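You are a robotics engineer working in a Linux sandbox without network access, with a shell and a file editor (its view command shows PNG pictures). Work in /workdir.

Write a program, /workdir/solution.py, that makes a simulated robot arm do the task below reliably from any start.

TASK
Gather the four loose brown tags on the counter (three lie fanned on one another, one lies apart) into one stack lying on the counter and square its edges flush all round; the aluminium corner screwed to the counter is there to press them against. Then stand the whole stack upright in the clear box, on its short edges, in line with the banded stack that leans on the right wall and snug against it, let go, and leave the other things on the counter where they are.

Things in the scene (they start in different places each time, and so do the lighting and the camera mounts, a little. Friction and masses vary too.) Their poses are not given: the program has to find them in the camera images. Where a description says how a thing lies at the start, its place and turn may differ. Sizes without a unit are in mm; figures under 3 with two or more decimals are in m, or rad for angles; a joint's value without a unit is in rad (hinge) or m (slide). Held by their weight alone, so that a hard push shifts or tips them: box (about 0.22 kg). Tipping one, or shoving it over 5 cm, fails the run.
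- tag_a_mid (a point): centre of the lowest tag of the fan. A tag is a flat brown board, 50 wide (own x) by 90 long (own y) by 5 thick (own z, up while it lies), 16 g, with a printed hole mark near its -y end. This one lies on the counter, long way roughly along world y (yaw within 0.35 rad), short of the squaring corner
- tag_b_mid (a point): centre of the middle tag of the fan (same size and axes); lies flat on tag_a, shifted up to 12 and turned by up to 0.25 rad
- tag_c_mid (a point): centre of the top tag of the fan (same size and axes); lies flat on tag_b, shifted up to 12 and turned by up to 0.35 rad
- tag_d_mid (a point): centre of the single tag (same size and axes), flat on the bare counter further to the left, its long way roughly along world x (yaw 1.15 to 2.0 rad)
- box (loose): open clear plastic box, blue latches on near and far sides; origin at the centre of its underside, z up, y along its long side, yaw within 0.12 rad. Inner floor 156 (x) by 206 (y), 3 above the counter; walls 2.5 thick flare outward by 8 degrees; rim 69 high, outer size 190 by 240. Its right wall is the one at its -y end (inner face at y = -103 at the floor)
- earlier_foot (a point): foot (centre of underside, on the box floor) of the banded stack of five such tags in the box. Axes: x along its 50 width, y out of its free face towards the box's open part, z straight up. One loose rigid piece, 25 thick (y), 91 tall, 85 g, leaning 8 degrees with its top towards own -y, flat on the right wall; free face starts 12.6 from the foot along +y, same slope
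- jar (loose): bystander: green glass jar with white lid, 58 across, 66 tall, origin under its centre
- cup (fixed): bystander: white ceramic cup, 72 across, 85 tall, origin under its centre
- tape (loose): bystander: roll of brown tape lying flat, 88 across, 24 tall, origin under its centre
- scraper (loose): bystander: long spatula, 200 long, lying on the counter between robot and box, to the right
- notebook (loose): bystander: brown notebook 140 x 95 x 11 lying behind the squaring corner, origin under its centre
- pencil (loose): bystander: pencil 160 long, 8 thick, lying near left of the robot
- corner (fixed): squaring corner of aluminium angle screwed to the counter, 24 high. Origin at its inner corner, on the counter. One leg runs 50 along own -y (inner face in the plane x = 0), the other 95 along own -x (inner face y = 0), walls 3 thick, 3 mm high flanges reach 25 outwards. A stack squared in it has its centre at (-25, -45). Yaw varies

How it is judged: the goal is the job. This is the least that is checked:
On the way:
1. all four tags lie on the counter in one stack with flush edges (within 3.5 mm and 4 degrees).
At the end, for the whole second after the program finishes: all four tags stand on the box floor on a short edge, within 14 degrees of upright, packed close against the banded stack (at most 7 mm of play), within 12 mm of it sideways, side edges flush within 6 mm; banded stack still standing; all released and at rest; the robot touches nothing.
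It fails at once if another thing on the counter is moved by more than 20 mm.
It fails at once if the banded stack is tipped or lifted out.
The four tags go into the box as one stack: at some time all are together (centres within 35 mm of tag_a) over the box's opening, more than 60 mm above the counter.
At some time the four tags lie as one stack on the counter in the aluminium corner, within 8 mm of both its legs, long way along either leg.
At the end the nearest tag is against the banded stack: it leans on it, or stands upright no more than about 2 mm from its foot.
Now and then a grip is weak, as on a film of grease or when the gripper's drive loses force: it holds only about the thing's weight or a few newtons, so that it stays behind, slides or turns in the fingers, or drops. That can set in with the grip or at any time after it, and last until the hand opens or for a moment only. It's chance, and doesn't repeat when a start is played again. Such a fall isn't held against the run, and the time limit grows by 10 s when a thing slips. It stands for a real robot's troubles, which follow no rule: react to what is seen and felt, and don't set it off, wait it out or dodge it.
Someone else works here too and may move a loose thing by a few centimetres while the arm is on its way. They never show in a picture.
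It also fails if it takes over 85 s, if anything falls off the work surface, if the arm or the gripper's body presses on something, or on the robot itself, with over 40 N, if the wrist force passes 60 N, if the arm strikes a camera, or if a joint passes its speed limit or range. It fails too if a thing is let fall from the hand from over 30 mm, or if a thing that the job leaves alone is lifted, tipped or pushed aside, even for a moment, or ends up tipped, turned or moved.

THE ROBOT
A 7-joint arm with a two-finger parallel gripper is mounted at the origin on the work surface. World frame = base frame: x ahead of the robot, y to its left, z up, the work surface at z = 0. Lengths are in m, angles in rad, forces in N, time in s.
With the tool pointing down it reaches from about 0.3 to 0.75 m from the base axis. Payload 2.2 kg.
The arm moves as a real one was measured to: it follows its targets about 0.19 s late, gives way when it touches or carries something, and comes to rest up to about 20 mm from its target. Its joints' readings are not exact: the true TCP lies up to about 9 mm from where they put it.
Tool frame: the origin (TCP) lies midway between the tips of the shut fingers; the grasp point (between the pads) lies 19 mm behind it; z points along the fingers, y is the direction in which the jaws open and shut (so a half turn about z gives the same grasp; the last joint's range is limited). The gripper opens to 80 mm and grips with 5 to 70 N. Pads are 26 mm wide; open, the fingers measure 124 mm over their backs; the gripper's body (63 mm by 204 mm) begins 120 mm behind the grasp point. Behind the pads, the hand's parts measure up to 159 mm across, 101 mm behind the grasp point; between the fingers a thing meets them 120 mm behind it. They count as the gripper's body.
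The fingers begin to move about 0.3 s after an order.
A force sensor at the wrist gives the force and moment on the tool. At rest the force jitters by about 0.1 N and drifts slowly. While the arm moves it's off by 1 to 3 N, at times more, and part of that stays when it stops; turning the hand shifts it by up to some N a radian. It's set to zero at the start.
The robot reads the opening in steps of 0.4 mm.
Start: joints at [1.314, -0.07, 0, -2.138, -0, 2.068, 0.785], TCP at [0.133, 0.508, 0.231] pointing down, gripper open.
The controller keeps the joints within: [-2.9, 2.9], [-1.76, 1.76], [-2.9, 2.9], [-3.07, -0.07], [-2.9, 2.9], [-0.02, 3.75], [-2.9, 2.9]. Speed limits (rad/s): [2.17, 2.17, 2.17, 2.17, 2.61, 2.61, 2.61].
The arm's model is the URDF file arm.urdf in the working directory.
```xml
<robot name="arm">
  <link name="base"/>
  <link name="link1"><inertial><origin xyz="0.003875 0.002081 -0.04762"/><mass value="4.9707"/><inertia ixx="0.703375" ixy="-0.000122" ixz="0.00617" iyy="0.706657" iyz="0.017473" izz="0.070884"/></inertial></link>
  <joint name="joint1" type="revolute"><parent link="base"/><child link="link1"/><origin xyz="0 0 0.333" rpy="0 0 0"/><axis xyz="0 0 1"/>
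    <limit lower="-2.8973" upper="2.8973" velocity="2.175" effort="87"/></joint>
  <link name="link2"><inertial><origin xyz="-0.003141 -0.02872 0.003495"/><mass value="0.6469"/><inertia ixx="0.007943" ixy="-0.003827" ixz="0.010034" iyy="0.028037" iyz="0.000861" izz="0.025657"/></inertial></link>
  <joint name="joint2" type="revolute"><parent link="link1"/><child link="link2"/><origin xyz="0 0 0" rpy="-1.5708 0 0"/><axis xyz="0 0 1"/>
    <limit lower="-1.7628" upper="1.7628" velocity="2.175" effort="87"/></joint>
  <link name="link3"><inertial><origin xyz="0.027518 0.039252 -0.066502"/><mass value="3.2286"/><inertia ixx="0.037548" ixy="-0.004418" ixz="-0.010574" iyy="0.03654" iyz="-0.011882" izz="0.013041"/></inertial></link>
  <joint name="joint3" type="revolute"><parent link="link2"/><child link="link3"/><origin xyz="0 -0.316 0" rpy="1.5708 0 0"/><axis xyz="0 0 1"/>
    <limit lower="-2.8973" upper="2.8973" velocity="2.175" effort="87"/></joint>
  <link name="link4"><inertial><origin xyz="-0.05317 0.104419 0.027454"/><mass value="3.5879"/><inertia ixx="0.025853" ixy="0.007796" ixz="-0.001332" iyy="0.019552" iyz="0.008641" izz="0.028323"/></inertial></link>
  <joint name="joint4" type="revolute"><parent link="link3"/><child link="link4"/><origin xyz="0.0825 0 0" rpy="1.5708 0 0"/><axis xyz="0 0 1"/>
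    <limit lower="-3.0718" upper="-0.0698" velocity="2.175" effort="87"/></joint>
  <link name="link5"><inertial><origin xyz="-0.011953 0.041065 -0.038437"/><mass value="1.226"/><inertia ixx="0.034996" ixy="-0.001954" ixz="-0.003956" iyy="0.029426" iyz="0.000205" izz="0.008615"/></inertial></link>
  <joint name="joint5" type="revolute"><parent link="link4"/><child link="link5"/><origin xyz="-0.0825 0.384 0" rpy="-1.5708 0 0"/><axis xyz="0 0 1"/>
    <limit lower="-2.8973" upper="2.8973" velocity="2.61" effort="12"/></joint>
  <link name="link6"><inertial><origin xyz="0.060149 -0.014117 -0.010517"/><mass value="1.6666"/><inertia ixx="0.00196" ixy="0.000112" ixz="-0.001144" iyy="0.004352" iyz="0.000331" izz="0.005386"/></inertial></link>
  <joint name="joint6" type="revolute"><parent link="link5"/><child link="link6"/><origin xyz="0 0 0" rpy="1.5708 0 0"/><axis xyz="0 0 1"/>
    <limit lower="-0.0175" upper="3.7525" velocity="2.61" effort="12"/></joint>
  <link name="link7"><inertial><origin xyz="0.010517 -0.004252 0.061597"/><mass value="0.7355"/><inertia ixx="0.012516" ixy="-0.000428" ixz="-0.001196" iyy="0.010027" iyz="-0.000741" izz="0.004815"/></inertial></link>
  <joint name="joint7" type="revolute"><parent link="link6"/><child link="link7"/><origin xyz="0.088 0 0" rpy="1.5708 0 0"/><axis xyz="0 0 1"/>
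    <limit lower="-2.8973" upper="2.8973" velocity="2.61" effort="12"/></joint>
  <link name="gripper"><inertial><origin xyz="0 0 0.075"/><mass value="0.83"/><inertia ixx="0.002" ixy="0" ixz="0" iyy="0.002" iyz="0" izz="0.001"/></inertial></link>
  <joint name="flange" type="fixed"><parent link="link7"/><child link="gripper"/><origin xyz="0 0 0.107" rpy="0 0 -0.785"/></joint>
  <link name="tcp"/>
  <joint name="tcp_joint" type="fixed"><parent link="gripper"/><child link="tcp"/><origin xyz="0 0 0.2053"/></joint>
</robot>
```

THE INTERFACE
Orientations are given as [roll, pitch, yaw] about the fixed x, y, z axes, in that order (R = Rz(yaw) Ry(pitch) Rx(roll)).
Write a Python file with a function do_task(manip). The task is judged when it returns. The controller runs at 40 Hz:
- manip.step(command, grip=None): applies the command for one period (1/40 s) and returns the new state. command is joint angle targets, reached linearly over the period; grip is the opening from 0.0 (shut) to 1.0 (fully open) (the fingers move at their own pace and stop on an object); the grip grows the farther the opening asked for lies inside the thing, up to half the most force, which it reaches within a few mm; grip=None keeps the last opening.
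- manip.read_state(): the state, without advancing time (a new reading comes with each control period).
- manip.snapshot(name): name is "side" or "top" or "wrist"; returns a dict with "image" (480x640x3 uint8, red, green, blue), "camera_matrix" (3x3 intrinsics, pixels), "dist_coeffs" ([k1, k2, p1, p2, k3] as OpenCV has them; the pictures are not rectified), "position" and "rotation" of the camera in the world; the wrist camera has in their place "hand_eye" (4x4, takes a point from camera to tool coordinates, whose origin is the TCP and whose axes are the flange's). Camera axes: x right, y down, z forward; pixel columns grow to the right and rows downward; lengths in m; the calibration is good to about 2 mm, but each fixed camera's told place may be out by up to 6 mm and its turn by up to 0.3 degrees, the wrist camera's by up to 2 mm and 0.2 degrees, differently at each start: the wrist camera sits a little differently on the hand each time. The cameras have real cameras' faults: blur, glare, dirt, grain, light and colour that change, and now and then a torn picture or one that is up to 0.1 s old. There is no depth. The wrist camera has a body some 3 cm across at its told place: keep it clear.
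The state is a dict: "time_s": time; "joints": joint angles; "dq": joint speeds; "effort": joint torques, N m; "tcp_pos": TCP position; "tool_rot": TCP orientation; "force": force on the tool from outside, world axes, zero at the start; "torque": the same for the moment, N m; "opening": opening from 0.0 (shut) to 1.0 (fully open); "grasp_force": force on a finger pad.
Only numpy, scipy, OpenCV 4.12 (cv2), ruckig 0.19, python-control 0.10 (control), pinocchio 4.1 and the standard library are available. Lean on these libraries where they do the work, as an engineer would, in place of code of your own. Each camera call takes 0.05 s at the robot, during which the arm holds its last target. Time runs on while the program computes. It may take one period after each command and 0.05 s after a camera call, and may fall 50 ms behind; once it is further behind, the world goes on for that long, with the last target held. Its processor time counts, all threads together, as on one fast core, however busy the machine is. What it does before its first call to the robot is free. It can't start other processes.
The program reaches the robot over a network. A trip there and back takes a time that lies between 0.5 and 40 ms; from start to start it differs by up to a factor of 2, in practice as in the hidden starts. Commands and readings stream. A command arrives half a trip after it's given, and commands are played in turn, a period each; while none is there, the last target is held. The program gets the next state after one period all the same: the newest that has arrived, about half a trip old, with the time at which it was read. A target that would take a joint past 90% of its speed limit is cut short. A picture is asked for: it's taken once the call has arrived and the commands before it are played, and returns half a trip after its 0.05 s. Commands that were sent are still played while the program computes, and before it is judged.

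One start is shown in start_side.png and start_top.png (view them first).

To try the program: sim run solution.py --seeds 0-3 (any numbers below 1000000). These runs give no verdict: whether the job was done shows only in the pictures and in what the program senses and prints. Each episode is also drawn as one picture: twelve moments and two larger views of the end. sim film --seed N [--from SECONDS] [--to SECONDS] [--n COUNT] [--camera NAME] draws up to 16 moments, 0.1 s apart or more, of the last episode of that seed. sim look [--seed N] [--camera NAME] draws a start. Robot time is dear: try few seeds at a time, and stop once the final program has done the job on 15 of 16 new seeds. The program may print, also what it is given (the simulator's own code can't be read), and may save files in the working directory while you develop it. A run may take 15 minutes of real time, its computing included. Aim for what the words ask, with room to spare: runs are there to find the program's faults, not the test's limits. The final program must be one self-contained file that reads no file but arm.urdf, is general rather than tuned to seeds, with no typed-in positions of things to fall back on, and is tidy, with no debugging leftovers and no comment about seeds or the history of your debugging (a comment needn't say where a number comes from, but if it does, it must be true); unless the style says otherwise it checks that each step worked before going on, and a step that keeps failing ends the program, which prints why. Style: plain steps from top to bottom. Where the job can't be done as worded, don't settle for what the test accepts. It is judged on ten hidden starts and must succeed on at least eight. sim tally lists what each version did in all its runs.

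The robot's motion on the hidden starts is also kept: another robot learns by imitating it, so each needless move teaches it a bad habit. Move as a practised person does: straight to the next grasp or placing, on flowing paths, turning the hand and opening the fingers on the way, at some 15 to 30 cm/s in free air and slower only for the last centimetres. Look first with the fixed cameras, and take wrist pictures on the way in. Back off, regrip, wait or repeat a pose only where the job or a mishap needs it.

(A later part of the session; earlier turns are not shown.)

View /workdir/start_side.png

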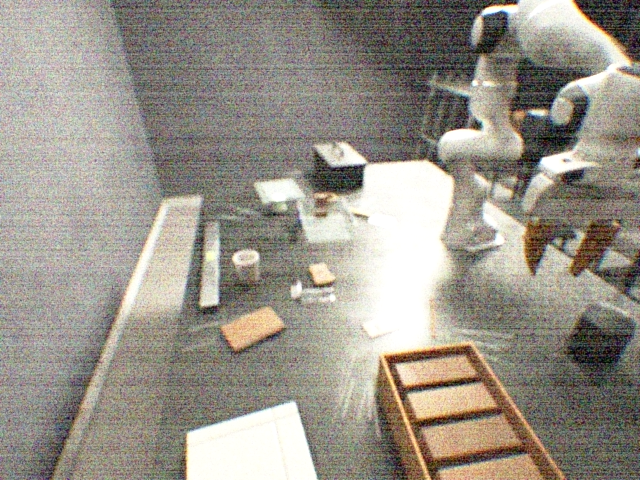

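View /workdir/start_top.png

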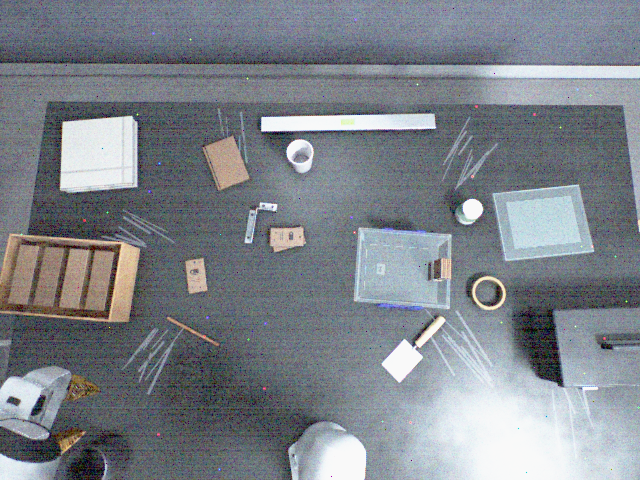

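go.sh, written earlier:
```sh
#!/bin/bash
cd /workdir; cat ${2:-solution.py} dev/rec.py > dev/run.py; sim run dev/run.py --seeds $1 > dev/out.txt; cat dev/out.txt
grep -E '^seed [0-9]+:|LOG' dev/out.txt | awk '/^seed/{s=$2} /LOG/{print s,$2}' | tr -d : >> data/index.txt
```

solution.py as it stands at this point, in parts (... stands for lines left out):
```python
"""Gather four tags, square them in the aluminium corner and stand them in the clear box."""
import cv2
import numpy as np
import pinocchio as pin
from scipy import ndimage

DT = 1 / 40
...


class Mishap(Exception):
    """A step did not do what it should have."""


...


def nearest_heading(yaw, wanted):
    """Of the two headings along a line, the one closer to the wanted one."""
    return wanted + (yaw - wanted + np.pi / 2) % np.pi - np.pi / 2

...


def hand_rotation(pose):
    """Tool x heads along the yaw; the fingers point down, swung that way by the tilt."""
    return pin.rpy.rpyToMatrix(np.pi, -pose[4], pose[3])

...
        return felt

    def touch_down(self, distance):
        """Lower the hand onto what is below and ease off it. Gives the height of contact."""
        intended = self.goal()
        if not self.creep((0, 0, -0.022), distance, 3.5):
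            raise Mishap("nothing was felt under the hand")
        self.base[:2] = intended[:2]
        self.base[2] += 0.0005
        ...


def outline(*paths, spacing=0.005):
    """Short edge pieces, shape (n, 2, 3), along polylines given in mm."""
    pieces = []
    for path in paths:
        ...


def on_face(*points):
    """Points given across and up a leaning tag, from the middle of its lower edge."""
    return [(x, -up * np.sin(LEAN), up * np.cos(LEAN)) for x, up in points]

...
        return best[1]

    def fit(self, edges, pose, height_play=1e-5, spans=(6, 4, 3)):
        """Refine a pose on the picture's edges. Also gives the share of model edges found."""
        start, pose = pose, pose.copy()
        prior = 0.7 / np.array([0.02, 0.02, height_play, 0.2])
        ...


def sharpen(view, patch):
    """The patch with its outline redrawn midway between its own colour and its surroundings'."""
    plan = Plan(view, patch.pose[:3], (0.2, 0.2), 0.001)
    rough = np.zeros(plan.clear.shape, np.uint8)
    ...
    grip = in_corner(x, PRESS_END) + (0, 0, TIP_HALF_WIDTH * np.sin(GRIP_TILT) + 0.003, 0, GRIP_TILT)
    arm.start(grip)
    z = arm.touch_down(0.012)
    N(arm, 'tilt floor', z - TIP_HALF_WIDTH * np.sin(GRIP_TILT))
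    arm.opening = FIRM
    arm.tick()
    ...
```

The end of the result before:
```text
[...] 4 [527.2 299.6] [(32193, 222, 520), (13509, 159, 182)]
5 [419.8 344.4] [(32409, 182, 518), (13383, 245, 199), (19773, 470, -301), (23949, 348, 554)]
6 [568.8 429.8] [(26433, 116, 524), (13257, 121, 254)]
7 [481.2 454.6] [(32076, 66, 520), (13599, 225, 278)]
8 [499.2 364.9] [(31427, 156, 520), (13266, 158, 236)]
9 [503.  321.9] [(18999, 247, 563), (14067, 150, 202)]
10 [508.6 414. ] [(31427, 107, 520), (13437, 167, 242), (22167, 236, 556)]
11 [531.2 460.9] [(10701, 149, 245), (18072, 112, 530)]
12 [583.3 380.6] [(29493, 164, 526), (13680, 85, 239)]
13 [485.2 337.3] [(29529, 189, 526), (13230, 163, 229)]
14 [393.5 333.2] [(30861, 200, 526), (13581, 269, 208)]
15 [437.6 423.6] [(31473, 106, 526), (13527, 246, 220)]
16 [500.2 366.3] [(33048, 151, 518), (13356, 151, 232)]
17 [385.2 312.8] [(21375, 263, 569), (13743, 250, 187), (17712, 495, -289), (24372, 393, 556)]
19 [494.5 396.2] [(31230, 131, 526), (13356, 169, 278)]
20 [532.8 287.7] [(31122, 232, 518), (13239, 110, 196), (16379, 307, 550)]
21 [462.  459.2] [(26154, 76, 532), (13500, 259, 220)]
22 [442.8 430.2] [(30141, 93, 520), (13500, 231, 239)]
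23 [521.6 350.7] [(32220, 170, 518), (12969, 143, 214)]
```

```bash
cd /workdir; cat > dev/main.py <<'E'
"""Gather four tags, square them in the aluminium corner and stand them in the clear box.

Poses of things are (x, y, z, yaw); poses of the hand are (x, y, z, yaw, tilt). Units: m, rad, N, s.
A lying tag's pose is the middle of its upper face, with own x along its long way.
"""
from collections import deque

import cv2
import numpy as np
import pinocchio as pin
from scipy import ndimage

DT = 1 / 40
ATTEMPTS = 6

TAG_W, TAG_L, TAG_T = 0.050, 0.090, 0.005
STACK_T = 4 * TAG_T
LEAN = np.radians(8)
BOX_FLOOR = 0.003
FACE_IN_BOX = -0.0778       # own y of the lower edge of the banded stack's free face

WIDE, NARROW, FIRM, PUSHING, SHUT = 0.080, 0.063, 0.040, 0.032, 0.0     # finger openings
FINGER_HALF_WIDTH = 0.0145
FINGER_MOUNT = 0.038        # how far a finger's mount stands out behind its pad
TIP_CORNER = 0.0083         # a tilted fingertip meets the counter this far off its axis
TAIL_GRIP = 0.030           # lying tags are gripped this far from their rear end
BESIDE_LEG = -0.068         # a finger behind this y of the corner is clear of its short leg
GRIP_TILT = 0.6             # shares the stack's quarter turn between picking and placing


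class Mishap(Exception):
    """A step did not do what it should have."""


def require(condition, why):
    if not condition:
        raise Mishap(why)


# ---------------------------------------------------------------- geometry

def turn(yaw):
    c, s = np.cos(yaw), np.sin(yaw)
    return np.array([[c, -s, 0], [s, c, 0], [0, 0, 1]])


def place(pose, points):
    """World position of points given in the frame at pose."""
    return np.asarray(points) @ turn(pose[3]).T + pose[:3]


def local(pose, points):
    return (np.asarray(points) - pose[:3]) @ turn(pose[3])


def moved(pose, x=0.0, y=0.0, z=0.0):
    """The pose shifted along its own level axes."""
    return np.r_[place(pose, (x, y, z)), pose[3:]]


def at_height(pose, z):
    return np.r_[pose[:2], z, pose[3:]]


def heading(yaw, wanted):
    """Of the two headings along a line, the one closer to the wanted one."""
    return wanted + (yaw - wanted + np.pi / 2) % np.pi - np.pi / 2


# ---------------------------------------------------------------- arm

MODEL = pin.buildModelFromUrdf("arm.urdf")
DATA = MODEL.createData()
TCP = MODEL.getFrameId("tcp")


def hand_rotation(pose):
    """Tool x heads along the yaw; the fingers point down, swung that way by the tilt."""
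    return pin.rpy.rpyToMatrix(np.pi, -pose[4], pose[3])


def forward(q):
    pin.framesForwardKinematics(MODEL, DATA, q)
    return DATA.oMf[TCP].translation.copy(), DATA.oMf[TCP].rotation.copy()


def jacobian(q):
    return pin.computeFrameJacobian(MODEL, DATA, q, TCP, pin.LOCAL_WORLD_ALIGNED).copy()


def inverse(pose, q):
    """Joints near q that put the hand at pose. Joint 3 stays put."""
    free = [0, 1, 3, 4, 5, 6]
    goal, q = hand_rotation(pose), q.copy()
    for _ in range(3):
        p, R = forward(q)
        J = jacobian(q)[:, free]
        error = np.r_[pose[:3] - p, pin.log3(goal @ R.T)]
        q[free] += J.T @ np.linalg.solve(J @ J.T + 1e-5 * np.eye(6), error)
    return np.clip(q, MODEL.lowerPositionLimit + 0.08, MODEL.upperPositionLimit - 0.08)


class Arm:
    """Follows a sum of overlapping minimum-jerk strokes of the hand's pose.

    The joint targets lead the path by what the arm's springs need to overcome its
    inertia, damping, friction and sag. The figures are fitted to its joint torques.
    """

    JOINT_K = np.diag([40.0, 30, 50, 25, 35, 25, 10])
    JOINT_D = np.diag([4.4, 6.5, 5.9, 5.3, 3.1, 2, 1])
    FLANGE_K = np.diag([400.0] * 3 + [15.0] * 3)
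    FLANGE_D = np.diag([37.0] * 3 + [2.0] * 3)
    ROTORS = np.diag([0.18, 0.14, 0.11, 0.11, 0.06, 0.05, 0.04])
    FRICTION = np.array([0.72, 1.0, 0.66, 0.74, 0.78, 0.59, 0.35])
    TORQUE_BIAS = np.array([0, 0.19, 0.19, -0.48, 0.07, 0.05, 0])
    EXTRA_WEIGHT = 4.2
    LEAD = 3 * DT

    def __init__(self, manip):
        self.manip = manip
        self.state = manip.read_state()
        self.q = np.array(self.state["joints"])
        self.forces = deque([self.state["force"]] * 6, maxlen=6)
        self.clock = 0.0
        self.trim = np.zeros(7)
        self.opening = WIDE
        self.holding = False
        self.guarded = True
        self.halt()

    def pose(self):
        p, R = forward(np.array(self.state["joints"]))
        yaw = (np.arctan2(R[0, 1], -R[1, 1]) + 2.6) % (2 * np.pi) - 2.6
        return np.r_[p, yaw, np.arctan2(R[2, 0], -R[2, 2])]

    def gap(self):
        return self.state["opening"] * WIDE

    def goal(self):
        return self.base + sum(step for _, _, step in self.strokes)

    def reference(self, t):
        pose = self.base.copy()
        for start, duration, step in self.strokes:
            u = min(max((t - start) / duration, 0.0), 1.0)
            pose += step * u**3 * (10 - 15 * u + 6 * u * u)
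        if self.drift:
            start, velocity = self.drift
            pose[:3] += velocity * (np.hypot(max(t - start, 0.0), 0.1) - 0.1)
        return pose

    def joint_target(self):
        self.q = inverse(self.reference(self.clock), self.q)
        error = self.q - self.state["joints"]
        last, q, coming = (inverse(self.reference(self.clock + self.LEAD + k * DT), self.q) for k in (-1, 0, 1))
        dq, ddq = (coming - last) / (2 * DT), (coming - 2 * q + last) / DT**2
        J, axis = jacobian(q), forward(q)[1][:, 2]
        flange, centre = J.copy(), J.copy()
        flange[:3] += pin.skew(0.2053 * axis) @ J[3:]
        centre[:3] += pin.skew(0.07 * axis) @ J[3:]
        K = self.JOINT_K + flange.T @ self.FLANGE_K @ flange
        D = self.JOINT_D + flange.T @ self.FLANGE_D @ flange
        if not self.drift and np.linalg.norm(self.state["force"]) < 5:
            self.trim += DT * K @ np.clip(error, -0.003, 0.003)
        torque = ((pin.crba(MODEL, DATA, q) + self.ROTORS) @ ddq + D @ dq
                  + self.FRICTION * np.tanh((dq + 8 * error) / 0.008)
                  + self.EXTRA_WEIGHT * centre[2] + self.TORQUE_BIAS + self.trim)
        return q + error + np.linalg.solve(K, torque)

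    def tick(self):
        """One control period, watching for a knock and for an emptied hand."""
        before = self.state["time_s"]
        self.state = self.manip.read_state()
        self.clock += min(self.state["time_s"] - before, 0.1)
        self.state = self.manip.step(self.joint_target(), self.opening / WIDE)
        self.clock += DT
        self.forces.append(self.state["force"])
        if self.guarded and np.linalg.norm(self.state["force"]) > 20:
            self.halt()
            raise Mishap("the hand ran into something")
        if self.holding and self.gap() < FIRM + 0.003:
            self.holding = False
            raise Mishap("the fingers lost what they held")

    def halt(self):
        self.base, self.strokes, self.drift = self.pose(), [], None

    def start(self, pose, duration=None):
        """Begin a stroke from the present goal to pose, on top of the strokes still running."""
        step = pose - self.goal()
        reach = np.linalg.norm(step[:3])
        if duration is None:
            duration = max(0.3 + np.sqrt(reach) + 3 * reach, 0.4 + 0.8 * abs(step[3]), 0.4 + 1.1 * abs(step[4]))
        self.strokes.append((self.clock + self.LEAD, duration, step))

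    def wait(self, seconds):
        end = self.clock + seconds - DT / 2
        while self.clock < end:
            self.tick()

    def finish(self, early=0.0):
        """Run the strokes to their end, or until early seconds before it."""
        self.wait(max([start + duration for start, duration, _ in self.strokes], default=0) - self.clock - early)

    def creep(self, velocity, distance, force):
        """Run the strokes out into a slow steady move. True if that meets the given force."""
        self.finish(early=0.3)
        speed = np.linalg.norm(velocity)
        direction = np.array(velocity) / speed
        free, intended = np.mean(self.forces, 0), self.goal()
        self.drift = (self.clock + self.LEAD, direction * speed)
        end = self.clock + self.LEAD + 0.1 + distance / speed
        felt = False
        while not felt and self.clock < end:
            self.tick()
            felt = (free - (self.forces[-1] + self.forces[-2]) / 2) @ direction > force
        intended[:3] += direction * (direction @ (self.pose() - intended)[:3])
        self.base, self.strokes, self.drift = intended, [], None
        return felt

    def touch_down(self, distance):
        """Lower the hand onto what is below and ease off it. Gives the height of contact."""
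        require(self.creep((0, 0, -0.022), distance, 3.2), "nothing was felt under the hand")
        self.base[2] += 0.0008
        return self.base[2]

    def open(self, opening):
        """Order an opening; the fingers set off about 0.3 s later."""
        self.opening, self.holding = opening, False
        self.tick()

    def wait_until(self, condition, timeout=1.5):
        end = self.clock + timeout
        while not condition() and self.clock < end:
            self.tick()

    def wait_for_gap(self, gap):
        """Wait until the fingers, on their way to the opening ordered, have passed gap."""
        self.wait_until(lambda: (self.gap() - gap) * (self.opening - gap) > 0)

    def wait_for_grip(self):
        self.wait_until(lambda: self.gap() < TAG_W - 0.0015, timeout=1.2)
        self.wait(0.075)
        require(FIRM + 0.003 < self.gap() < TAG_W + 0.001, "the fingers did not close on the tags' sides")
        self.holding = True

    def top_view(self, count=1):
        shots = [self.manip.snapshot("top") for _ in range(count)]
        shot = dict(shots[0], image=np.mean([s["image"] for s in shots], 0, np.float32).astype(np.uint8))
        return View(shot, shot["position"], pin.rpy.rpyToMatrix(np.array(shot["rotation"])))

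    def wrist_view(self):
        before = self.manip.read_state()
        shot = self.manip.snapshot("wrist")
        after = self.manip.read_state()
        share = np.clip(1 - 0.045 / max(after["time_s"] - before["time_s"], 0.01), 0, 1)
        p, R = forward(before["joints"] + share * (after["joints"] - before["joints"]))
        return WristView(shot, p, R, self.gap())


# ---------------------------------------------------------------- pictures

def outline(*paths, spacing=0.005):
    """Short edge pieces, shape (n, 2, 3), along polylines given in mm."""
    pieces = []
    for path in paths:
        path = np.array(path, float) / 1000
        for a, b in zip(path, path[1:]):
            ends = np.linspace(a, b, max(1, round(np.linalg.norm(b - a) / spacing)) + 1)
            pieces.extend(zip(ends, ends[1:]))
    return np.array(pieces)


def rectangle(x, y, z):
    return [(x, y, z), (-x, y, z), (-x, -y, z), (x, -y, z), (x, y, z)]


def screw(x, y):
    return [(x + 3.7 * np.cos(a), y + 3.7 * np.sin(a), 4) for a in np.linspace(0, 2 * np.pi, 7)]


def on_face(*points):
    """Points given across and up a leaning tag, from the middle of its lower edge."""
    return [(x, -up * np.sin(LEAN), up * np.cos(LEAN)) for x, up in points]


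TAG_EDGES = outline(rectangle(45, 25, 0))
RIM_EDGES = outline(rectangle(95, 120, 69), spacing=0.012)
CORNER_EDGES = outline([(-95, 8, 3), (-95, 25, 3), (0, 25, 3), (0, 8, 3)],
                       [(8, 0, 3), (25, 0, 3), (25, -50, 3), (8, -50, 3)],
                       [(-95, 0, 24), (0, 0, 24), (0, -50, 24)],
                       screw(-81, 16.5), screw(-14, 16.5), screw(16.5, -12), screw(16.5, -38))
FACE_EDGES = outline(on_face((-25, 90), (-25, 0), (25, 0), (25, 90), (-25, 90)), spacing=0.003)
FINGER = np.array([(x, y, z) for x in (-0.014, 0.014) for y, z in
                   [(0, 0), (0.003, 0), (0.018, -0.03), (0.03, -0.06), (0.04, -0.085), (0.038, -0.12), (0, -0.12)]])


class View:
    """A picture with its camera's pose, and a mask of the pixels that show the scene."""

    def __init__(self, shot, position, rotation):
        self.K, self.image = shot["camera_matrix"], shot["image"]
        if np.any(shot["dist_coeffs"]):
            self.image = cv2.undistort(self.image, self.K, shot["dist_coeffs"])
        self.position, self.rotation = position, rotation
        self.clear = np.ones(self.image.shape[:2], np.uint8)

    def project(self, points):
        p = (points - self.position) @ self.rotation @ self.K.T
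        return p[..., :2] / p[..., 2:]

    def on_plane(self, pixel, z):
        ray = self.rotation @ np.linalg.solve(self.K, np.r_[pixel, 1])
        return self.position + ray * (z - self.position[2]) / ray[2]

    def hide(self, points, margin):
        hull = cv2.convexHull(self.project(points).round().astype(np.int32))
        cv2.fillConvexPoly(self.clear, hull, 0)
        cv2.polylines(self.clear, [hull], True, 0, 2 * margin)

    def edge_pixels(self, edges, pose):
        ends = self.project(place(pose, edges))
        along = ends[:, 1] - ends[:, 0]
        along /= np.linalg.norm(along, axis=1, keepdims=True)
        return ends.mean(1), along[:, ::-1] * (1, -1)

    def edge_field(self, low, size, shrink):
        """Cosine and sine of twice the edge direction in a window, fading where there is no edge."""
        warp = np.array([[shrink, 0, low[0]], [0, shrink, low[1]]])
        flags = cv2.INTER_LINEAR | cv2.WARP_INVERSE_MAP
        image = cv2.blur(self.image, (3, 3)) if shrink > 1 else self.image
        window = cv2.warpAffine(image, warp, size, flags=flags, borderMode=cv2.BORDER_REPLICATE)
        window = cv2.GaussianBlur(window.astype(np.float32), (0, 0), 0.8)
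        gx, gy = cv2.Sobel(window, -1, 1, 0, scale=1 / 8), cv2.Sobel(window, -1, 0, 1, scale=1 / 8)
        xx, xy, yy = (cv2.transform(g, np.ones((1, 3))) for g in (gx * gx, gx * gy, gy * gy))
        clear = cv2.erode(cv2.warpAffine(self.clear, warp, size, flags=flags), np.ones((3, 3)))
        weight = clear / (xx + yy + 40 + 4 * np.median((xx + yy)[::4, ::4]))
        return [cv2.GaussianBlur(g * weight, (0, 0), 1.0) for g in (xx - yy, 2 * xy)]

    def search(self, edges, guess, reach, turns, shrink=1):
        """The pose within reach of the guess at which most model edges lie on picture edges."""
        middle = edges.mean((0, 1))
        centre = place(guess, middle)
        r = int(reach * self.K[0, 0] / np.linalg.norm(centre - self.position) / shrink) + 1
        poses = [np.r_[centre - turn(guess[3] + t) @ middle, guess[3] + t] for t in turns]
        drawn = [self.edge_pixels(edges, pose) for pose in poses]
        every = np.vstack([pixels for pixels, _ in drawn])
        low = every.min(0) - (r + 2) * shrink
        cos2, sin2 = self.edge_field(low, tuple(((every.max(0) - low) / shrink).astype(int) + r + 3), shrink)
        results = []
        for pose, (pixels, normals) in zip(poses, drawn):
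            score = np.zeros((2 * r + 1, 2 * r + 1), np.float32)
            for (u, v), (nx, ny) in zip(np.round((pixels - low) / shrink).astype(int).tolist(), normals.tolist()):
                window = np.s_[v - r:v + r + 1, u - r:u + r + 1]
                score += cos2[window] * (nx * nx - ny * ny) + sin2[window] * (2 * nx * ny)
            _, top, _, where = cv2.minMaxLoc(score)
            found = self.on_plane(self.project(centre) + (np.array(where) - r) * shrink, centre[2])
            results.append((top, pose + np.r_[found - centre, 0]))
        return max(results, key=lambda result: result[0])[1]

    def nearest_edges(self, pixels, normals, span):
        """The best picture edge along each normal: offset, strength (0 to 1), whether in sight."""
        steps = np.arange(-span - 1.5, span + 2)
        lines = (pixels[:, None] + normals[:, None] * steps[:, None]).astype(np.float32)
        side = (normals[:, None, ::-1] * (1, -1)).astype(np.float32)
        colours = np.mean([cv2.remap(self.image, lines + k * side, None, cv2.INTER_LINEAR) for k in (-1, 0, 1)], 0)
        seen = cv2.remap(self.clear, lines, None, cv2.INTER_NEAREST).all(1)
        contrast = np.linalg.norm(np.diff(colours, axis=1), axis=2)
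        peak = (contrast[:, 1:-1] * np.exp(-0.5 * (np.arange(-span, span + 1) / span) ** 2)).argmax(1)
        before, top, after = (contrast[np.arange(len(pixels)), peak + k] for k in range(3))
        return peak - span + (after - before) / (before + top + after + 1e-6), seen * top**2 / (top**2 + 6**2), seen

    def fit(self, edges, guess, height_play=1e-5, spans=(6, 4, 3)):
        """Refine a pose on the picture's edges. Also gives the share of model edges found."""
        pose, middles = guess.copy(), edges.mean(1)
        prior = (0.7 / np.array([0.02, 0.02, height_play, 0.2])) ** 2
        for span in spans:
            pixels, normals = self.edge_pixels(edges, pose)
            offsets, strength, seen = self.nearest_edges(pixels, normals, span)
            for _ in range(3):
                now, *nudged = (np.sum((self.project(place(pose + d, middles)) - pixels) * normals, 1)
                                for d in 1e-4 * np.eye(5, 4, -1))
                J, miss = (np.array(nudged) - now) / 1e-4, offsets - now
                weight = strength / (1 + (3 * miss / span) ** 2)
                pose += np.linalg.solve(J * weight @ J.T + np.diag(prior), J * weight @ miss + prior * (guess - pose))
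        return pose, np.sum(strength * (np.abs(miss) < self.TOLERANCE)) / max(seen.sum(), len(seen) / 4)

    TOLERANCE = 1.3


class WristView(View):
    """A wrist picture taken with the tool at p, R. The fingers are masked."""

    TOLERANCE = 2.0

    def __init__(self, shot, p, R, gap):
        super().__init__(shot, p + R @ shot["hand_eye"][:3, 3], R @ shot["hand_eye"][:3, :3])
        self.shot, self.gap, self.p, self.R = shot, gap, p, R
        for side in (-1, 1):
            self.hide(p + ((FINGER + (0, gap / 2, 0)) * (1, side, 1)) @ R.T, margin=2)

    def held(self, hand, top, thickness):
        """Fit the top one of the tags in the hand, as placed when the hand took them, and mask them."""
        then = WristView(self.shot, hand[:3], hand_rotation(hand), self.gap)
        top, match = then.fit(TAG_EDGES, then.search(TAG_EDGES, top, 0.006, [0], 2), 0.002)
        DB(then, (TAG_EDGES, top))  #D
        block = [(x, y, z) for x in (-TAG_L / 2, TAG_L / 2) for y in (-TAG_W / 2, TAG_W / 2) for z in (0, -thickness)]
        self.hide(self.p + (place(top, block) - hand[:3]) @ hand_rotation(hand) @ self.R.T, margin=3)
        return top, match


class Plan:
    """A picture redrawn as a map of the level plane through centre."""

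    def __init__(self, view, centre, size, cell):
        self.cell, self.z = cell, centre[2]
        self.origin = np.array(centre[:2]) - np.array(size) / 2
        shape = tuple(int(s / cell) for s in size)
        square = np.float32([(0, 0), (shape[0], 0), shape, (0, shape[1])])
        H = cv2.getPerspectiveTransform(square, view.project(self.world(square)).astype(np.float32))
        self.image = cv2.warpPerspective(view.image, H, shape, flags=cv2.INTER_LINEAR | cv2.WARP_INVERSE_MAP,
                                         borderMode=cv2.BORDER_REPLICATE)

    def world(self, cells):
        return np.c_[self.origin + np.asarray(cells) * self.cell, np.full(len(cells), self.z)]

    def cells(self, points):
        return np.round((points[:, :2] - self.origin) / self.cell).astype(np.int32)

    def points(self, mask):
        return self.world(np.argwhere(mask)[:, ::-1])

    def blur(self, image, metres):
        return cv2.GaussianBlur(image.astype(np.float32), (0, 0), metres / self.cell)


class Patch:
    """A brown area: its points, its size, and its middle with the heading of its long way."""

    def __init__(self, plan, mask, warmth):
        self.points, self.warmth = plan.points(mask), warmth
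        self.area = len(self.points) * plan.cell**2
        spread, axes = np.linalg.eigh(np.cov(self.points[:, :2].T))
        self.width, self.length = np.sqrt(12 * spread)
        self.pose = np.r_[self.points.mean(0), np.arctan2(axes[1, 1], axes[0, 1])]
        self.top = None

    def is_pile(self):
        """Shaped like tags that lie roughly on one another."""
        return (0.04 < self.width < 0.072 and 0.075 < self.length < 0.122
                and self.area > 0.8 * self.width * self.length)


class Survey:
    """What a picture from the top camera shows within the arm's reach."""

    def __init__(self, view):
        self.view = view
        self.plan = plan = Plan(view, (0.55, 0.08, 0.01), (0.72, 1.2), 0.003)
        colours = cv2.medianBlur(plan.image, 3).astype(np.float32)
        warmth = (colours[..., 0] - colours[..., 2]) / (colours[..., 0] + colours[..., 2] + 40)
        coarse = cv2.resize(warmth, None, fx=1 / 6, fy=1 / 6, interpolation=cv2.INTER_AREA)
        ground = ndimage.median_filter(np.minimum(coarse, np.median(coarse) + 0.015), 13)
        warmth -= cv2.resize(ground, warmth.shape[::-1])
        self.warmth, broad = plan.blur(warmth, 0.004), plan.blur(warmth, 0.011)
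        peaks = np.argwhere((broad == cv2.dilate(broad, np.ones((9, 9)))) & (broad > 0.025))
        taken = np.zeros(warmth.shape, bool)
        self.patches = []
        for peak in sorted(map(tuple, peaks), key=lambda peak: -broad[peak]):
            labels = cv2.connectedComponents((self.warmth > 0.55 * broad[peak]).astype(np.uint8), connectivity=4)[1]
            mask = labels == labels[peak]
            if labels[peak] and mask.sum() > 80 and not taken[mask].any():
                taken |= mask
                self.patches.append(Patch(plan, mask, broad[peak]))

    def sharpened(self, patch):
        """The patch with its outline redrawn midway between its own colour and its surroundings'."""
        plan = Plan(self.view, patch.pose[:3], (0.18, 0.18), 0.001)
        rough = np.zeros(plan.image.shape[:2], np.uint8)
        cv2.fillConvexPoly(rough, cv2.convexHull(plan.cells(patch.points)), 1)
        outside = cv2.distanceTransform(1 - rough, cv2.DIST_L2, 3)
        colours = plan.blur(plan.image, 0.001)
        ground = np.median(colours[(outside > 5) & (outside < 12)], 0)
        step = np.median(colours[rough > 0], 0) - ground
        mask = (((colours - ground) @ step > 0.45 * step @ step) & (outside < 5)).astype(np.uint8)
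        mask |= cv2.erode(rough, np.ones((9, 9)))
        return Patch(plan, cv2.morphologyEx(mask, cv2.MORPH_OPEN, np.ones((3, 3))), patch.warmth)

    def piles(self):
        """Single tags and heaps of them, each with the pose of its uppermost tag."""
        piles = []
        for patch in self.patches:
            if patch.is_pile():
                guess = self.view.search(TAG_EDGES, patch.pose, 0.012, np.arange(-0.3, 0.31, 0.1))
                top, match = self.view.fit(TAG_EDGES, guess, spans=(2, 2))
                if match > 0.75:
                    piles.append(self.sharpened(patch))
                    piles[-1].top, piles[-1].match = top, match
        return piles

    def bulky(self, warmth):
        """Points of brown things too large to be tags, such as a wooden tray."""
        _, labels, stats, _ = cv2.connectedComponentsWithStats((self.warmth > 0.6 * warmth).astype(np.uint8), connectivity=4)
        large = 1 + np.flatnonzero(stats[1:, cv2.CC_STAT_AREA] * self.plan.cell**2 > 0.02)
        return self.plan.points(np.isin(labels, large))

    def corner_by(self, pile):
        guess = np.r_[pile.pose[:2] + (0.07, 0.085), 0, 0]
        guess = self.view.search(CORNER_EDGES, guess, 0.07, np.arange(-0.4, 0.41, 0.08))
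        return self.view.fit(CORNER_EDGES, guess, spans=(2, 2))

    def banded_face(self):
        """The banded stack's free face: a small brown patch at the right end of a box's rim."""
        best, face = 0, None
        for patch in self.patches:
            if patch.width > 0.03 and patch.length < 0.09:
                stack = self.view.on_plane(self.view.project(patch.pose[:3]), 0.07)
                guess = self.view.search(RIM_EDGES, np.r_[stack[:2] + (0, 0.1), 0, 0], 0.06, np.arange(-0.24, 0.25, 0.04))
                box, match = self.view.fit(RIM_EDGES, guess, spans=(2, 2))
                x, y, _ = local(box, stack)
                if abs(x) < 0.06 and abs(y + 0.095) < 0.02 and match > 0.4 and match * patch.warmth > best:
                    best, face = match * patch.warmth, moved(box, x, FACE_IN_BOX, BOX_FLOOR)
        return face


_DBG = []  #D
def N(arm, *a): print('%.2f' % arm.state['time_s'], *[np.round(x * 1e3, 1).tolist() if isinstance(x, np.ndarray) else round(x, 4) if isinstance(x, float) else x for x in a])  #D
def DB(view, *models): _DBG.append((view.image, view.clear, [view.project(place(p, e)).mean(1) for e, p in models]))  #D
# ---------------------------------------------------------------- steps

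class Scene:
    """What is known of the counter. The arm's readings place things a little off the top camera."""

    def __init__(self):
        self.piles = []         # the one nearest the corner comes first
        self.obstacles = None
        self.corner = None
        self.face = None
        self.offset = np.zeros(4)       # from the top camera's poses to the arm's, near the corner


def look_over_counter(arm, scene):
    survey = Survey(arm.top_view(2))
    piles = survey.piles()
    DB(survey.view, *[(TAG_EDGES, p.top) for p in piles])  #D
    require(piles, "no tags are seen")
    if scene.corner is None:
        corner, match = max(map(survey.corner_by, piles), key=lambda found: found[1])
        require(match > 0.7, "the squaring corner is not seen")
        require(len(piles) >= 2, "the fan and the single tag are not both seen")
        scene.corner, piles = corner, sorted(piles, key=lambda pile: -pile.match)[:2]
    scene.piles = sorted(piles, key=lambda pile: np.linalg.norm(local(scene.corner, pile.pose[:3]) - (-0.05, -0.08, 0)))
    scene.obstacles = survey.bulky(piles[0].warmth)
    scene.face = survey.banded_face()
    require(scene.face is not None, "the box with the banded stack is not seen")
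    N(arm, 'survey', *[p.top for p in scene.piles], scene.corner, scene.face)  #D


def grip_on(tag):
    return np.r_[moved(tag, TAIL_GRIP - TAG_L / 2), 0]


def come_over(arm, tag):
    """Bring the hand down towards a lying tag and find it with the wrist camera on the way."""
    if np.linalg.norm((grip_on(tag) - arm.goal())[:2]) > 0.06:
        arm.start(at_height(grip_on(tag), 0.115))
        arm.finish(early=0.6)
    arm.start(at_height(grip_on(tag), 0.05), 0.9)
    arm.wait(0.55)
    for _ in range(3):
        view = arm.wrist_view()
        seen, match = view.fit(TAG_EDGES, view.search(TAG_EDGES, tag, 0.055, np.arange(-0.45, 0.46, 0.075), 3), 0.008)
        DB(view, (TAG_EDGES, seen)); N(arm, 'tag', seen, match, 'top-wrist', seen - tag)  #D
        if match > 0.6:
            near = np.linalg.norm((seen - tag)[:2]) < 0.018
            tag = seen
            if near:
                return tag
            arm.start(at_height(grip_on(tag), 0.05))
        arm.finish(early=0.1)
    raise Mishap("the tag is not seen under the hand")


def room_needed(tag, obstacles):
    """How far along its own y a tag has to move for the fingers' mounts to clear tall things."""
    x, y, _ = local(grip_on(tag), obstacles).T
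    reach = NARROW / 2 + FINGER_MOUNT + 0.005
    y = y[(np.abs(x) < 0.022) & (np.abs(y) < reach)]
    if len(y) == 0:
        return 0.0
    nearest = y[np.abs(y).argmin()]
    return nearest - np.sign(nearest) * (reach + 0.01)


def draw_clear(arm, tag, distance):
    """Slide a tag sideways under the shut fingertips."""
    arm.open(SHUT)
    tag = come_over(arm, tag)
    arm.start(np.r_[moved(tag, -0.005, 0, 0.008), 0], 0.7)
    arm.touch_down(0.025)
    arm.opening = SHUT
    arm.start(moved(arm.goal(), 0, distance, -0.003), 0.7)
    arm.finish(early=0.25)
    arm.open(NARROW)
    arm.finish(early=0.1)
    return moved(tag, 0, distance)


def pick_up(arm, scene, pile):
    """Grip a pile's uppermost tag across its rear half. Gives the hand's and the tag's pose."""
    tag = np.r_[pile.top[:2], TAG_T, heading(pile.top[3], 0.6)]
    distance = room_needed(tag, scene.obstacles)
    if distance:
        N(arm, 'drag', distance)  #D
        tag = draw_clear(arm, tag, distance)
    arm.open(NARROW)
    tag = come_over(arm, tag)
    arm.start(moved(grip_on(tag), z=0.003), 0.7)
    arm.touch_down(0.025)
    arm.open(FIRM)
    target = scene.piles[0]
    again = [p for p in Survey(arm.top_view()).piles() if np.linalg.norm(p.pose[:2] - target.pose[:2]) < 0.07]
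    if again:
        scene.piles[0] = again[0]
    arm.wait_for_grip()
    hand = arm.pose()
    N(arm, 'gripped', hand, 'vis', tag[2] - TAG_T, arm.gap(), arm.state['grasp_force'], len(again), scene.piles[0].pose - target.pose)  #D
    return hand, moved(hand[:4], TAG_L / 2 - TAIL_GRIP, 0, TAG_T)


def pile_grip(scene):
    """Hand pose across the first pile's rear half, and how far the pile reaches ahead and behind."""
    pile, corner = scene.piles[0], scene.corner
    options = []
    for change in np.arange(-0.12, 0.13, 0.04):
        frame = np.r_[pile.pose[:3], heading(pile.pose[3], corner[3] + np.pi / 2) + change]
        x, y, _ = local(frame, pile.points).T
        along = np.partition(x, 60)[60] - 0.002 + TAIL_GRIP
        beside, ahead, _ = local(corner, place(frame, (along, 0, 0)))
        if -0.055 < beside < 0.03 and BESIDE_LEG < ahead < -0.03:
            along -= ahead - BESIDE_LEG
        across = y[np.abs(x - along) < FINGER_HALF_WIDTH]
        grip = np.r_[moved(frame, along, (across.min() + across.max()) / 2), 0]
        options.append((np.ptp(across) + 0.05 * abs(change), grip, x.max() - along, along - x.min()))
    return min(options, key=lambda option: option[0])[1:]


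def sight_corner(arm, scene, view, reach):
    """Tie the arm's readings to the top camera by the corner, as a wrist picture shows it."""
    guess = view.search(CORNER_EDGES, scene.corner + scene.offset, reach, (-0.04, 0, 0.04), 2)
    corner, match = view.fit(CORNER_EDGES, guess, 0.003)
    DB(view, (CORNER_EDGES, corner)); N(arm, 'corner', corner, match, corner - scene.corner)  #D
    if match > 0.5:
        scene.offset[[0, 1, 3]] = (corner - scene.corner)[[0, 1, 3]]
    return match > 0.5


def to_arm(scene, pose):
    """A hand pose near the corner, planned in the top picture, in the arm's own readings."""
    half_turned = scene.corner + scene.offset * (1, 1, 1, 0.5)
    leg_end = (0, -0.04, 0)
    shift = place(scene.corner + scene.offset, leg_end) - place(scene.corner, leg_end)
    return np.r_[pose[:2] + shift[:2], pose[2:]]


def lay_on_pile(arm, scene, hand, tag):
    """Carry the tag in the hand over the corner, set it on the first pile and let go."""
    grip = pile_grip(scene)[0]
    scene.offset[2] = hand[2]
    arm.start(moved(arm.goal(), z=0.07), 0.8)
    arm.wait(0.25)
    arm.start(at_height(to_arm(scene, grip), hand[2] + 0.07))
    arm.finish(early=0.5)
    arm.start(moved(arm.goal(), z=-0.025), 0.7)
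    arm.wait(0.45)
    for _ in range(2):
        view = arm.wrist_view()
        seen, match = view.held(hand, tag, TAG_T)
        N(arm, 'held', local(tag, seen[:3]), seen[3] - tag[3], match)  #D
        level = match > 0.6 and abs(seen[2] - tag[2]) < 0.007
        if level and sight_corner(arm, scene, view, 0.025):
            break
        arm.finish()
    else:
        raise Mishap("the corner is not seen from the hand" if level else "the tag has turned in the fingers")
    arm.start(at_height(to_arm(scene, grip), hand[2] + 0.021), 0.55)
    top = arm.touch_down(0.03)
    N(arm, 'pile top', top - hand[2])  #D
    arm.open(WIDE)
    arm.wait_for_gap(WIDE - 0.012)


def come_over_pile(arm, scene):
    """Bring the open, empty hand to just above the first pile."""
    grip = pile_grip(scene)[0]
    arm.open(WIDE)
    arm.start(at_height(to_arm(scene, grip), 0.11))
    arm.finish(early=0.6)
    arm.start(moved(arm.goal(), z=-0.06), 0.9)
    arm.wait(0.6)
    require(sight_corner(arm, scene, arm.wrist_view(), 0.025), "the corner is not seen from the hand")
    arm.start(at_height(to_arm(scene, grip), scene.offset[2] + 0.026), 0.55)
    arm.finish(early=0.3)


def in_corner(scene, x, y):
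    """Hand pose on the counter at a point of the corner's frame, heading into the long leg."""
    return np.r_[moved(scene.corner + scene.offset, x, y), 0] + (0, 0, 0, np.pi / 2, 0)


def square_up(arm, scene):
    """Squeeze the pile's sides in line, press it on the short leg, then push it onto the long leg."""
    _, ahead, behind = pile_grip(scene)
    arm.start(at_height(arm.goal(), scene.offset[2] + 0.005), 0.5)
    floor = arm.touch_down(0.016)
    N(arm, 'floor', floor - scene.offset[2], ahead, behind)  #D
    scene.offset[2] = floor
    arm.open(FIRM)
    arm.wait_for_grip()
    N(arm, 'squeezed', arm.gap(), arm.state['grasp_force'])  #D
    DB(arm.wrist_view())  #D

    y = min(BESIDE_LEG, -ahead - 0.006)
    x_now, y_now, _ = local(scene.corner + scene.offset, arm.pose()[:3])
    if x_now > -0.035 and y_now < y - 0.02:
        arm.start(in_corner(scene, -0.035, y_now))
        arm.finish(early=0.25)
    arm.start(in_corner(scene, -TAG_W / 2 - 0.005, y), 0.9)
    felt = arm.creep(turn(scene.corner[3] + scene.offset[3]) @ (0.02, 0, 0), 0.014, 4.0)
    N(arm, 'side', felt, local(scene.corner + scene.offset, arm.pose()[:3]))  #D
    require(felt, "the pile did not meet the corner's short leg")

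    arm.open(NARROW)
    sight_corner(arm, scene, arm.wrist_view(), 0.01)
    x = local(scene.corner + scene.offset, arm.pose()[:3])[0]
    N(arm, 'x', x)  #D
    arm.wait_for_gap(TAG_W + 0.002)
    x = -TAG_W / 2 if abs(x + TAG_W / 2) > 0.004 else x
    arm.start(moved(in_corner(scene, x, y - behind - FINGER_HALF_WIDTH - 0.005), z=0.0005), 0.7)
    arm.finish(early=0.4)
    arm.open(PUSHING)
    arm.wait_for_gap(PUSHING + 0.004)
    flush = -TAG_L - FINGER_HALF_WIDTH
    arm.start(moved(in_corner(scene, x, flush - 0.005), z=0.0005), 0.6)
    felt = arm.creep(turn(scene.corner[3] + scene.offset[3]) @ (0, 0.02, 0), 0.012, 5.0)
    reached = local(scene.corner + scene.offset, arm.pose()[:3])[1]
    N(arm, 'pushed', felt, reached - flush)  #D
    require(felt and abs(reached - flush) < 0.005, "the tags are not flush against the corner's long leg")
    return x


def grip_stack(arm, scene, x):
    """Take the squared stack by its free end with the hand tilted. Gives the hand's and top tag's pose."""
    arm.open(NARROW)
    lift = TIP_CORNER * np.sin(GRIP_TILT)
    arm.start(moved(arm.goal(), -0.004, 0, lift + 0.003) + (0, 0, 0, 0, GRIP_TILT))
    arm.wait_for_gap(NARROW - 0.004)
    arm.start(in_corner(scene, x, BESIDE_LEG + 0.003) + (0, 0, lift + 0.003, 0, GRIP_TILT), 0.7)
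    arm.finish(early=0.2)
    height = arm.touch_down(0.012)
    N(arm, 'tilt floor', height - lift - scene.offset[2])  #D
    scene.offset[2] = height - lift
    arm.open(FIRM)
    view = arm.wrist_view()
    sight_corner(arm, scene, view, 0.01)
    expected = moved(in_corner(scene, -TAG_W / 2, -TAG_L / 2)[:4], z=STACK_T)
    top, match = view.fit(TAG_EDGES, expected, 0.002)
    DB(view, (TAG_EDGES, top)); N(arm, 'stack', local(expected, top[:3]), top[3] - expected[3], match)  #D
    face = Survey(arm.top_view()).banded_face()
    if face is not None:
        N(arm, 'box moved', face - scene.face)  #D
        scene.face = face
    arm.wait_for_grip()
    N(arm, 'gripped', arm.gap(), arm.state['grasp_force'])  #D
    return arm.pose(), top


def upright(hand, top, face, away, up):
    """Hand pose that holds the stack leaning like the face, its foot away from and above the face's."""
    pose = np.r_[0, 0, 0, face[3] + np.pi / 2, hand[4] - np.pi / 2 + LEAN]
    foot = (place(top, (TAG_L / 2, 0, -STACK_T)) - hand[:3]) @ hand_rotation(hand)
    pose[:3] = place(face, (0, away, up)) - hand_rotation(pose) @ foot
    return pose


def carry_to_box(arm, scene, hand, top):
    """Swing the stack upright over the box. Gives the stack and the banded face as seen from there."""
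    face = at_height(scene.face, scene.offset[2] + BOX_FLOOR)
    above = upright(hand, top, face, 0.048, 0.105)
    arm.start(at_height(moved(arm.goal(), -0.008, 0.006), above[2]), 1.3)
    arm.wait(0.4)
    arm.start(above)
    arm.finish(early=0.1)
    for _ in range(3):
        view = arm.wrist_view()
        held, match = view.held(hand, top, STACK_T)
        N(arm, 'held', local(top, held[:3]), held[3] - top[3], match)  #D
        level = match > 0.6 and abs(held[2] - top[2]) < 0.007
        if level:
            seen, match = view.fit(FACE_EDGES, view.search(FACE_EDGES, face, 0.045, np.arange(-0.16, 0.17, 0.08), 2))
            DB(view, (FACE_EDGES, seen)); N(arm, 'face', seen, match, seen - face)  #D
            if match > 0.55:
                if np.linalg.norm((seen - face)[:2]) < 0.02:
                    return held, seen, seen[:3] - view.position
                face = seen
                arm.start(upright(hand, held, face, 0.048, 0.105))
        arm.finish(early=-0.1)
    raise Mishap("the banded stack is not seen from the hand" if level else "the stack has turned in the fingers")


def stand_in_box(arm, hand, top, face, sight_line):
    """Set the stack on the box's floor, slide it snug, let go and check how it stands."""
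    arm.start(upright(hand, top, face, 0.008, 0.007), 1.1)
    error = arm.touch_down(0.02) - upright(hand, top, face, 0, 0)[2]
    N(arm, 'box floor', error)  #D
    face = face + np.r_[sight_line * error / sight_line[2], 0]
    arm.start(upright(hand, top, face, 0.0, 0.0007), 0.6)
    arm.finish(early=0.2)
    arm.open(NARROW)
    arm.wait_for_gap(NARROW - 0.005)
    N(arm, 'let go', local(face, arm.pose()[:3] - upright(hand, top, face, 0, 0)[:3] + face[:3]))  #D
    arm.start(upright(hand, top, face, 0.035, 0.05))
    arm.finish()
    view = arm.wrist_view()
    expected = moved(face, 0, STACK_T / np.cos(LEAN))
    seen, match = view.fit(FACE_EDGES, view.search(FACE_EDGES, expected, 0.012, [0], 2), 0.001)
    DB(view, (FACE_EDGES, seen)); N(arm, 'end', local(expected, seen[:3]), seen[3] - face[3], match)  #D
    DB(arm.top_view())  #D


def back_off(arm, home):
    arm.guarded = False
    arm.drift = None
    arm.finish()
    arm.open(WIDE)
    arm.wait_for_gap(WIDE - 0.01)
    arm.start(at_height(arm.goal(), 0.2))
    arm.finish(early=0.5)
    arm.guarded = True
    arm.start(home)
    arm.finish()


def do_task(manip):
    arm, scene = Arm(manip), Scene()
    home = arm.pose()
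    for _ in range(1):
        try:
            look_over_counter(arm, scene)
            if len(scene.piles) > 1:
                hand, tag = pick_up(arm, scene, scene.piles[1])
                lay_on_pile(arm, scene, hand, tag)
            else:
                come_over_pile(arm, scene)
            x = square_up(arm, scene)
            hand, top = grip_stack(arm, scene, x)
            top, face, sight_line = carry_to_box(arm, scene, hand, top)
            stand_in_box(arm, hand, top, face, sight_line)
            return
        except Mishap as mishap:
            print(f"{arm.state['time_s']:.1f} s: {mishap}")
            arm.guarded = arm.holding = False; arm.drift = None; arm.finish(-.3); DB(arm.wrist_view()); DB(arm.top_view())  #D
E
dev/go.sh 0-3 dev/main.py | grep -v drawn
```

```text
seed 0: ran (15.78 s, 0.07 s of it while the program computed)
  peaks (forces smoothed over 0.04 s; joint_speed as a share of its limit): {'wrist_N': 24.45, 'joint_speed': 0.78}
  printed:
    0.00 survey [502.4, 153.1, 10.0, 1705.5] [595.1, 322.7, 10.0, 3066.7] [578.4, 241.6, 0.0, 73.9] [596.3, -295.0, 3.0, -121.2]
    2.73 tag [596.7, 326.5, 12.4, -44.7] 0.9969 top-wrist [1.7, 3.8, 7.4, 30.2]
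    4.47 gripped [581.9, 326.4, 4.9, -47.8, -0.6] vis 0.0074 0.0464 35.0799 1 [-0.2, -1.5, 0.0, 9.6]
    6.60 held [-1.4, 0.1, 1.9] 0.0088 0.893
    6.60 corner [577.3, 242.9, 5.2, 107.8] 0.911 [-1.1, 1.3, 5.2, 33.9]
    7.43 pile top 0.0151
    8.76 floor -0.0003 0.0649 0.0311
    9.51 squeezed 0.048 34.1406
    10.57 side True [-30.4, -72.5, 0.6]
    10.60 corner [578.3, 242.2, 5.3, 103.1] 0.8898 [-0.2, 0.7, 5.3, 29.2]
    10.60 x -0.0308
    13.12 pushed True 0.0011
    14.4 s: the hand ran into something
    LOG /workdir/data/r9222576_835a.pkl
seed 1: ran (6.77 s, 0.07 s of it while the program computed)
  peaks (forces smoothed over 0.04 s; joint_speed as a share of its limit): {'wrist_N': 20.23, 'joint_speed': 0.31}
  printed:
    0.00 survey [435.2, 189.2, 10.0, 1446.5] [450.7, 467.0, 10.0, -3100.8] [504.4, 284.8, 0.0, 64.4] [534.4, -216.6, 3.0, 108.8]
    0.00 drag -0.0212
    2.08 tag [462.0, 467.6, 9.2, 69.3] 0.9937 top-wrist [11.3, 0.7, 4.2, 28.5]
    4.38 tag [460.5, 466.9, 11.1, 76.1] 0.9833 top-wrist [-3.0, 20.4, 1.9, 6.8]
    4.88 tag [461.5, 467.2, 9.5, 73.9] 0.9861 top-wrist [1.0, 0.3, -1.6, -2.2]
    5.4 s: the hand ran into something
    LOG /workdir/data/r9222564_6587.pkl
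seed 2: ran (13.68 s, 0.07 s of it while the program computed)
  peaks (forces smoothed over 0.04 s; joint_speed as a share of its limit): {'wrist_N': 7.57, 'joint_speed': 0.81}; upsets: ['tag_d was moved 19 mm at 1.3 s']
  printed:
    0.00 survey [516.5, 179.8, 10.0, 1588.6] [422.0, 427.5, 10.0, -3017.5] [593.5, 261.8, 0.0, 17.8] [651.7, -176.7, 3.0, -96.2]
    2.02 tag [437.5, 424.1, 8.8, 145.3] 0.9969 top-wrist [15.5, -3.5, 3.8, 21.2]
    3.63 gripped [423.1, 421.7, 4.7, 142.3, 0.2] vis 0.0038 0.0464 34.9985 1 [-0.6, 0.2, -0.0, -8.4]
    5.58 held [-1.8, 0.2, -1.0] 0.0034 0.9861
    5.58 corner [590.0, 262.2, 6.3, 46.7] 0.9015 [-3.5, 0.3, 6.3, 28.9]
    6.34 pile top 0.0157
    7.62 floor 0.0 0.0712 0.0301
    8.37 squeezed 0.0476 34.765
    9.71 side True [-24.5, -77.4, 0.6]
    9.73 corner [591.4, 261.3, 4.1, 40.1] 0.8695 [-2.1, -0.5, 4.1, 22.4]
    9.73 x -0.0254
    12.27 pushed False 0.003
    12.3 s: the tags are not flush against the corner's long leg
    LOG /workdir/data/r9222575_7cfb.pkl
seed 3: ran (22.52 s, 0.14 s of it while the program computed)
  peaks (forces smoothed over 0.04 s; joint_speed as a share of its limit): {'wrist_N': 6.68, 'joint_speed': 0.81}; upsets: ['tag_d was moved 25 mm at 1.2 s']
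  printed:
    0.00 survey [525.1, 126.9, 10.0, 1576.2] [498.7, 390.9, 10.0, 3119.6] [590.7, 226.9, -0.0, -20.5] [546.1, -263.0, 3.0, 28.2]
    2.33 tag [492.7, 422.2, 10.9, 10.7] 0.9959 top-wrist [-6.0, 31.3, 5.9, 32.6]
    2.88 tag [492.8, 422.8, 11.5, 11.7] 0.9953 top-wrist [0.1, 0.7, 0.6, 1.0]
    4.59 gripped [477.9, 422.4, 4.8, 9.1, -0.5] vis 0.0065 0.0464 35.0407 1 [-0.3, 0.4, 0.0, 2.3]
    6.67 held [-1.0, 0.6, 1.1] -0.0008 0.9705
    6.67 corner [592.6, 232.8, 6.9, 5.2] 0.8405 [1.9, 5.9, 6.9, 25.7]
    7.45 pile top 0.0155
    8.75 floor -0.0001 0.0731 0.0312
    9.50 squeezed 0.048 34.6491
    10.77 side True [-25.8, -79.5, 0.5]
    10.79 corner [594.5, 232.5, 4.8, 0.3] 0.8441 [3.7, 5.6, 4.8, 20.8]
    10.79 x -0.0271
    13.28 pushed True 0.0005
    14.96 tilt floor -0.0004
    14.98 corner [593.7, 229.8, 1.3, 7.2] 0.859 [2.9, 2.9, 1.3, 27.7]
    14.98 stack [-2.9, 0.8, 6.0] 0.0142 0.6292
    14.98 box moved [-0.4, -0.2, -0.0, 0.3]
    15.55 gripped 0.0476 35.0926
    18.00 held [-0.4, 1.1, -4.8] -0.0182 0.9264
    18.00 face [550.0, -249.6, 7.3, -89.2] 0.6941 [4.3, 13.5, -0.0, -117.7]
    19.36 box floor 0.002
    20.31 let go [0.4, -0.7, 0.7]
    21.11 end [0.8, -0.6, 0.4] 0.0443 0.9663
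    LOG /workdir/data/r9222588_c965.pkl
4 run
```

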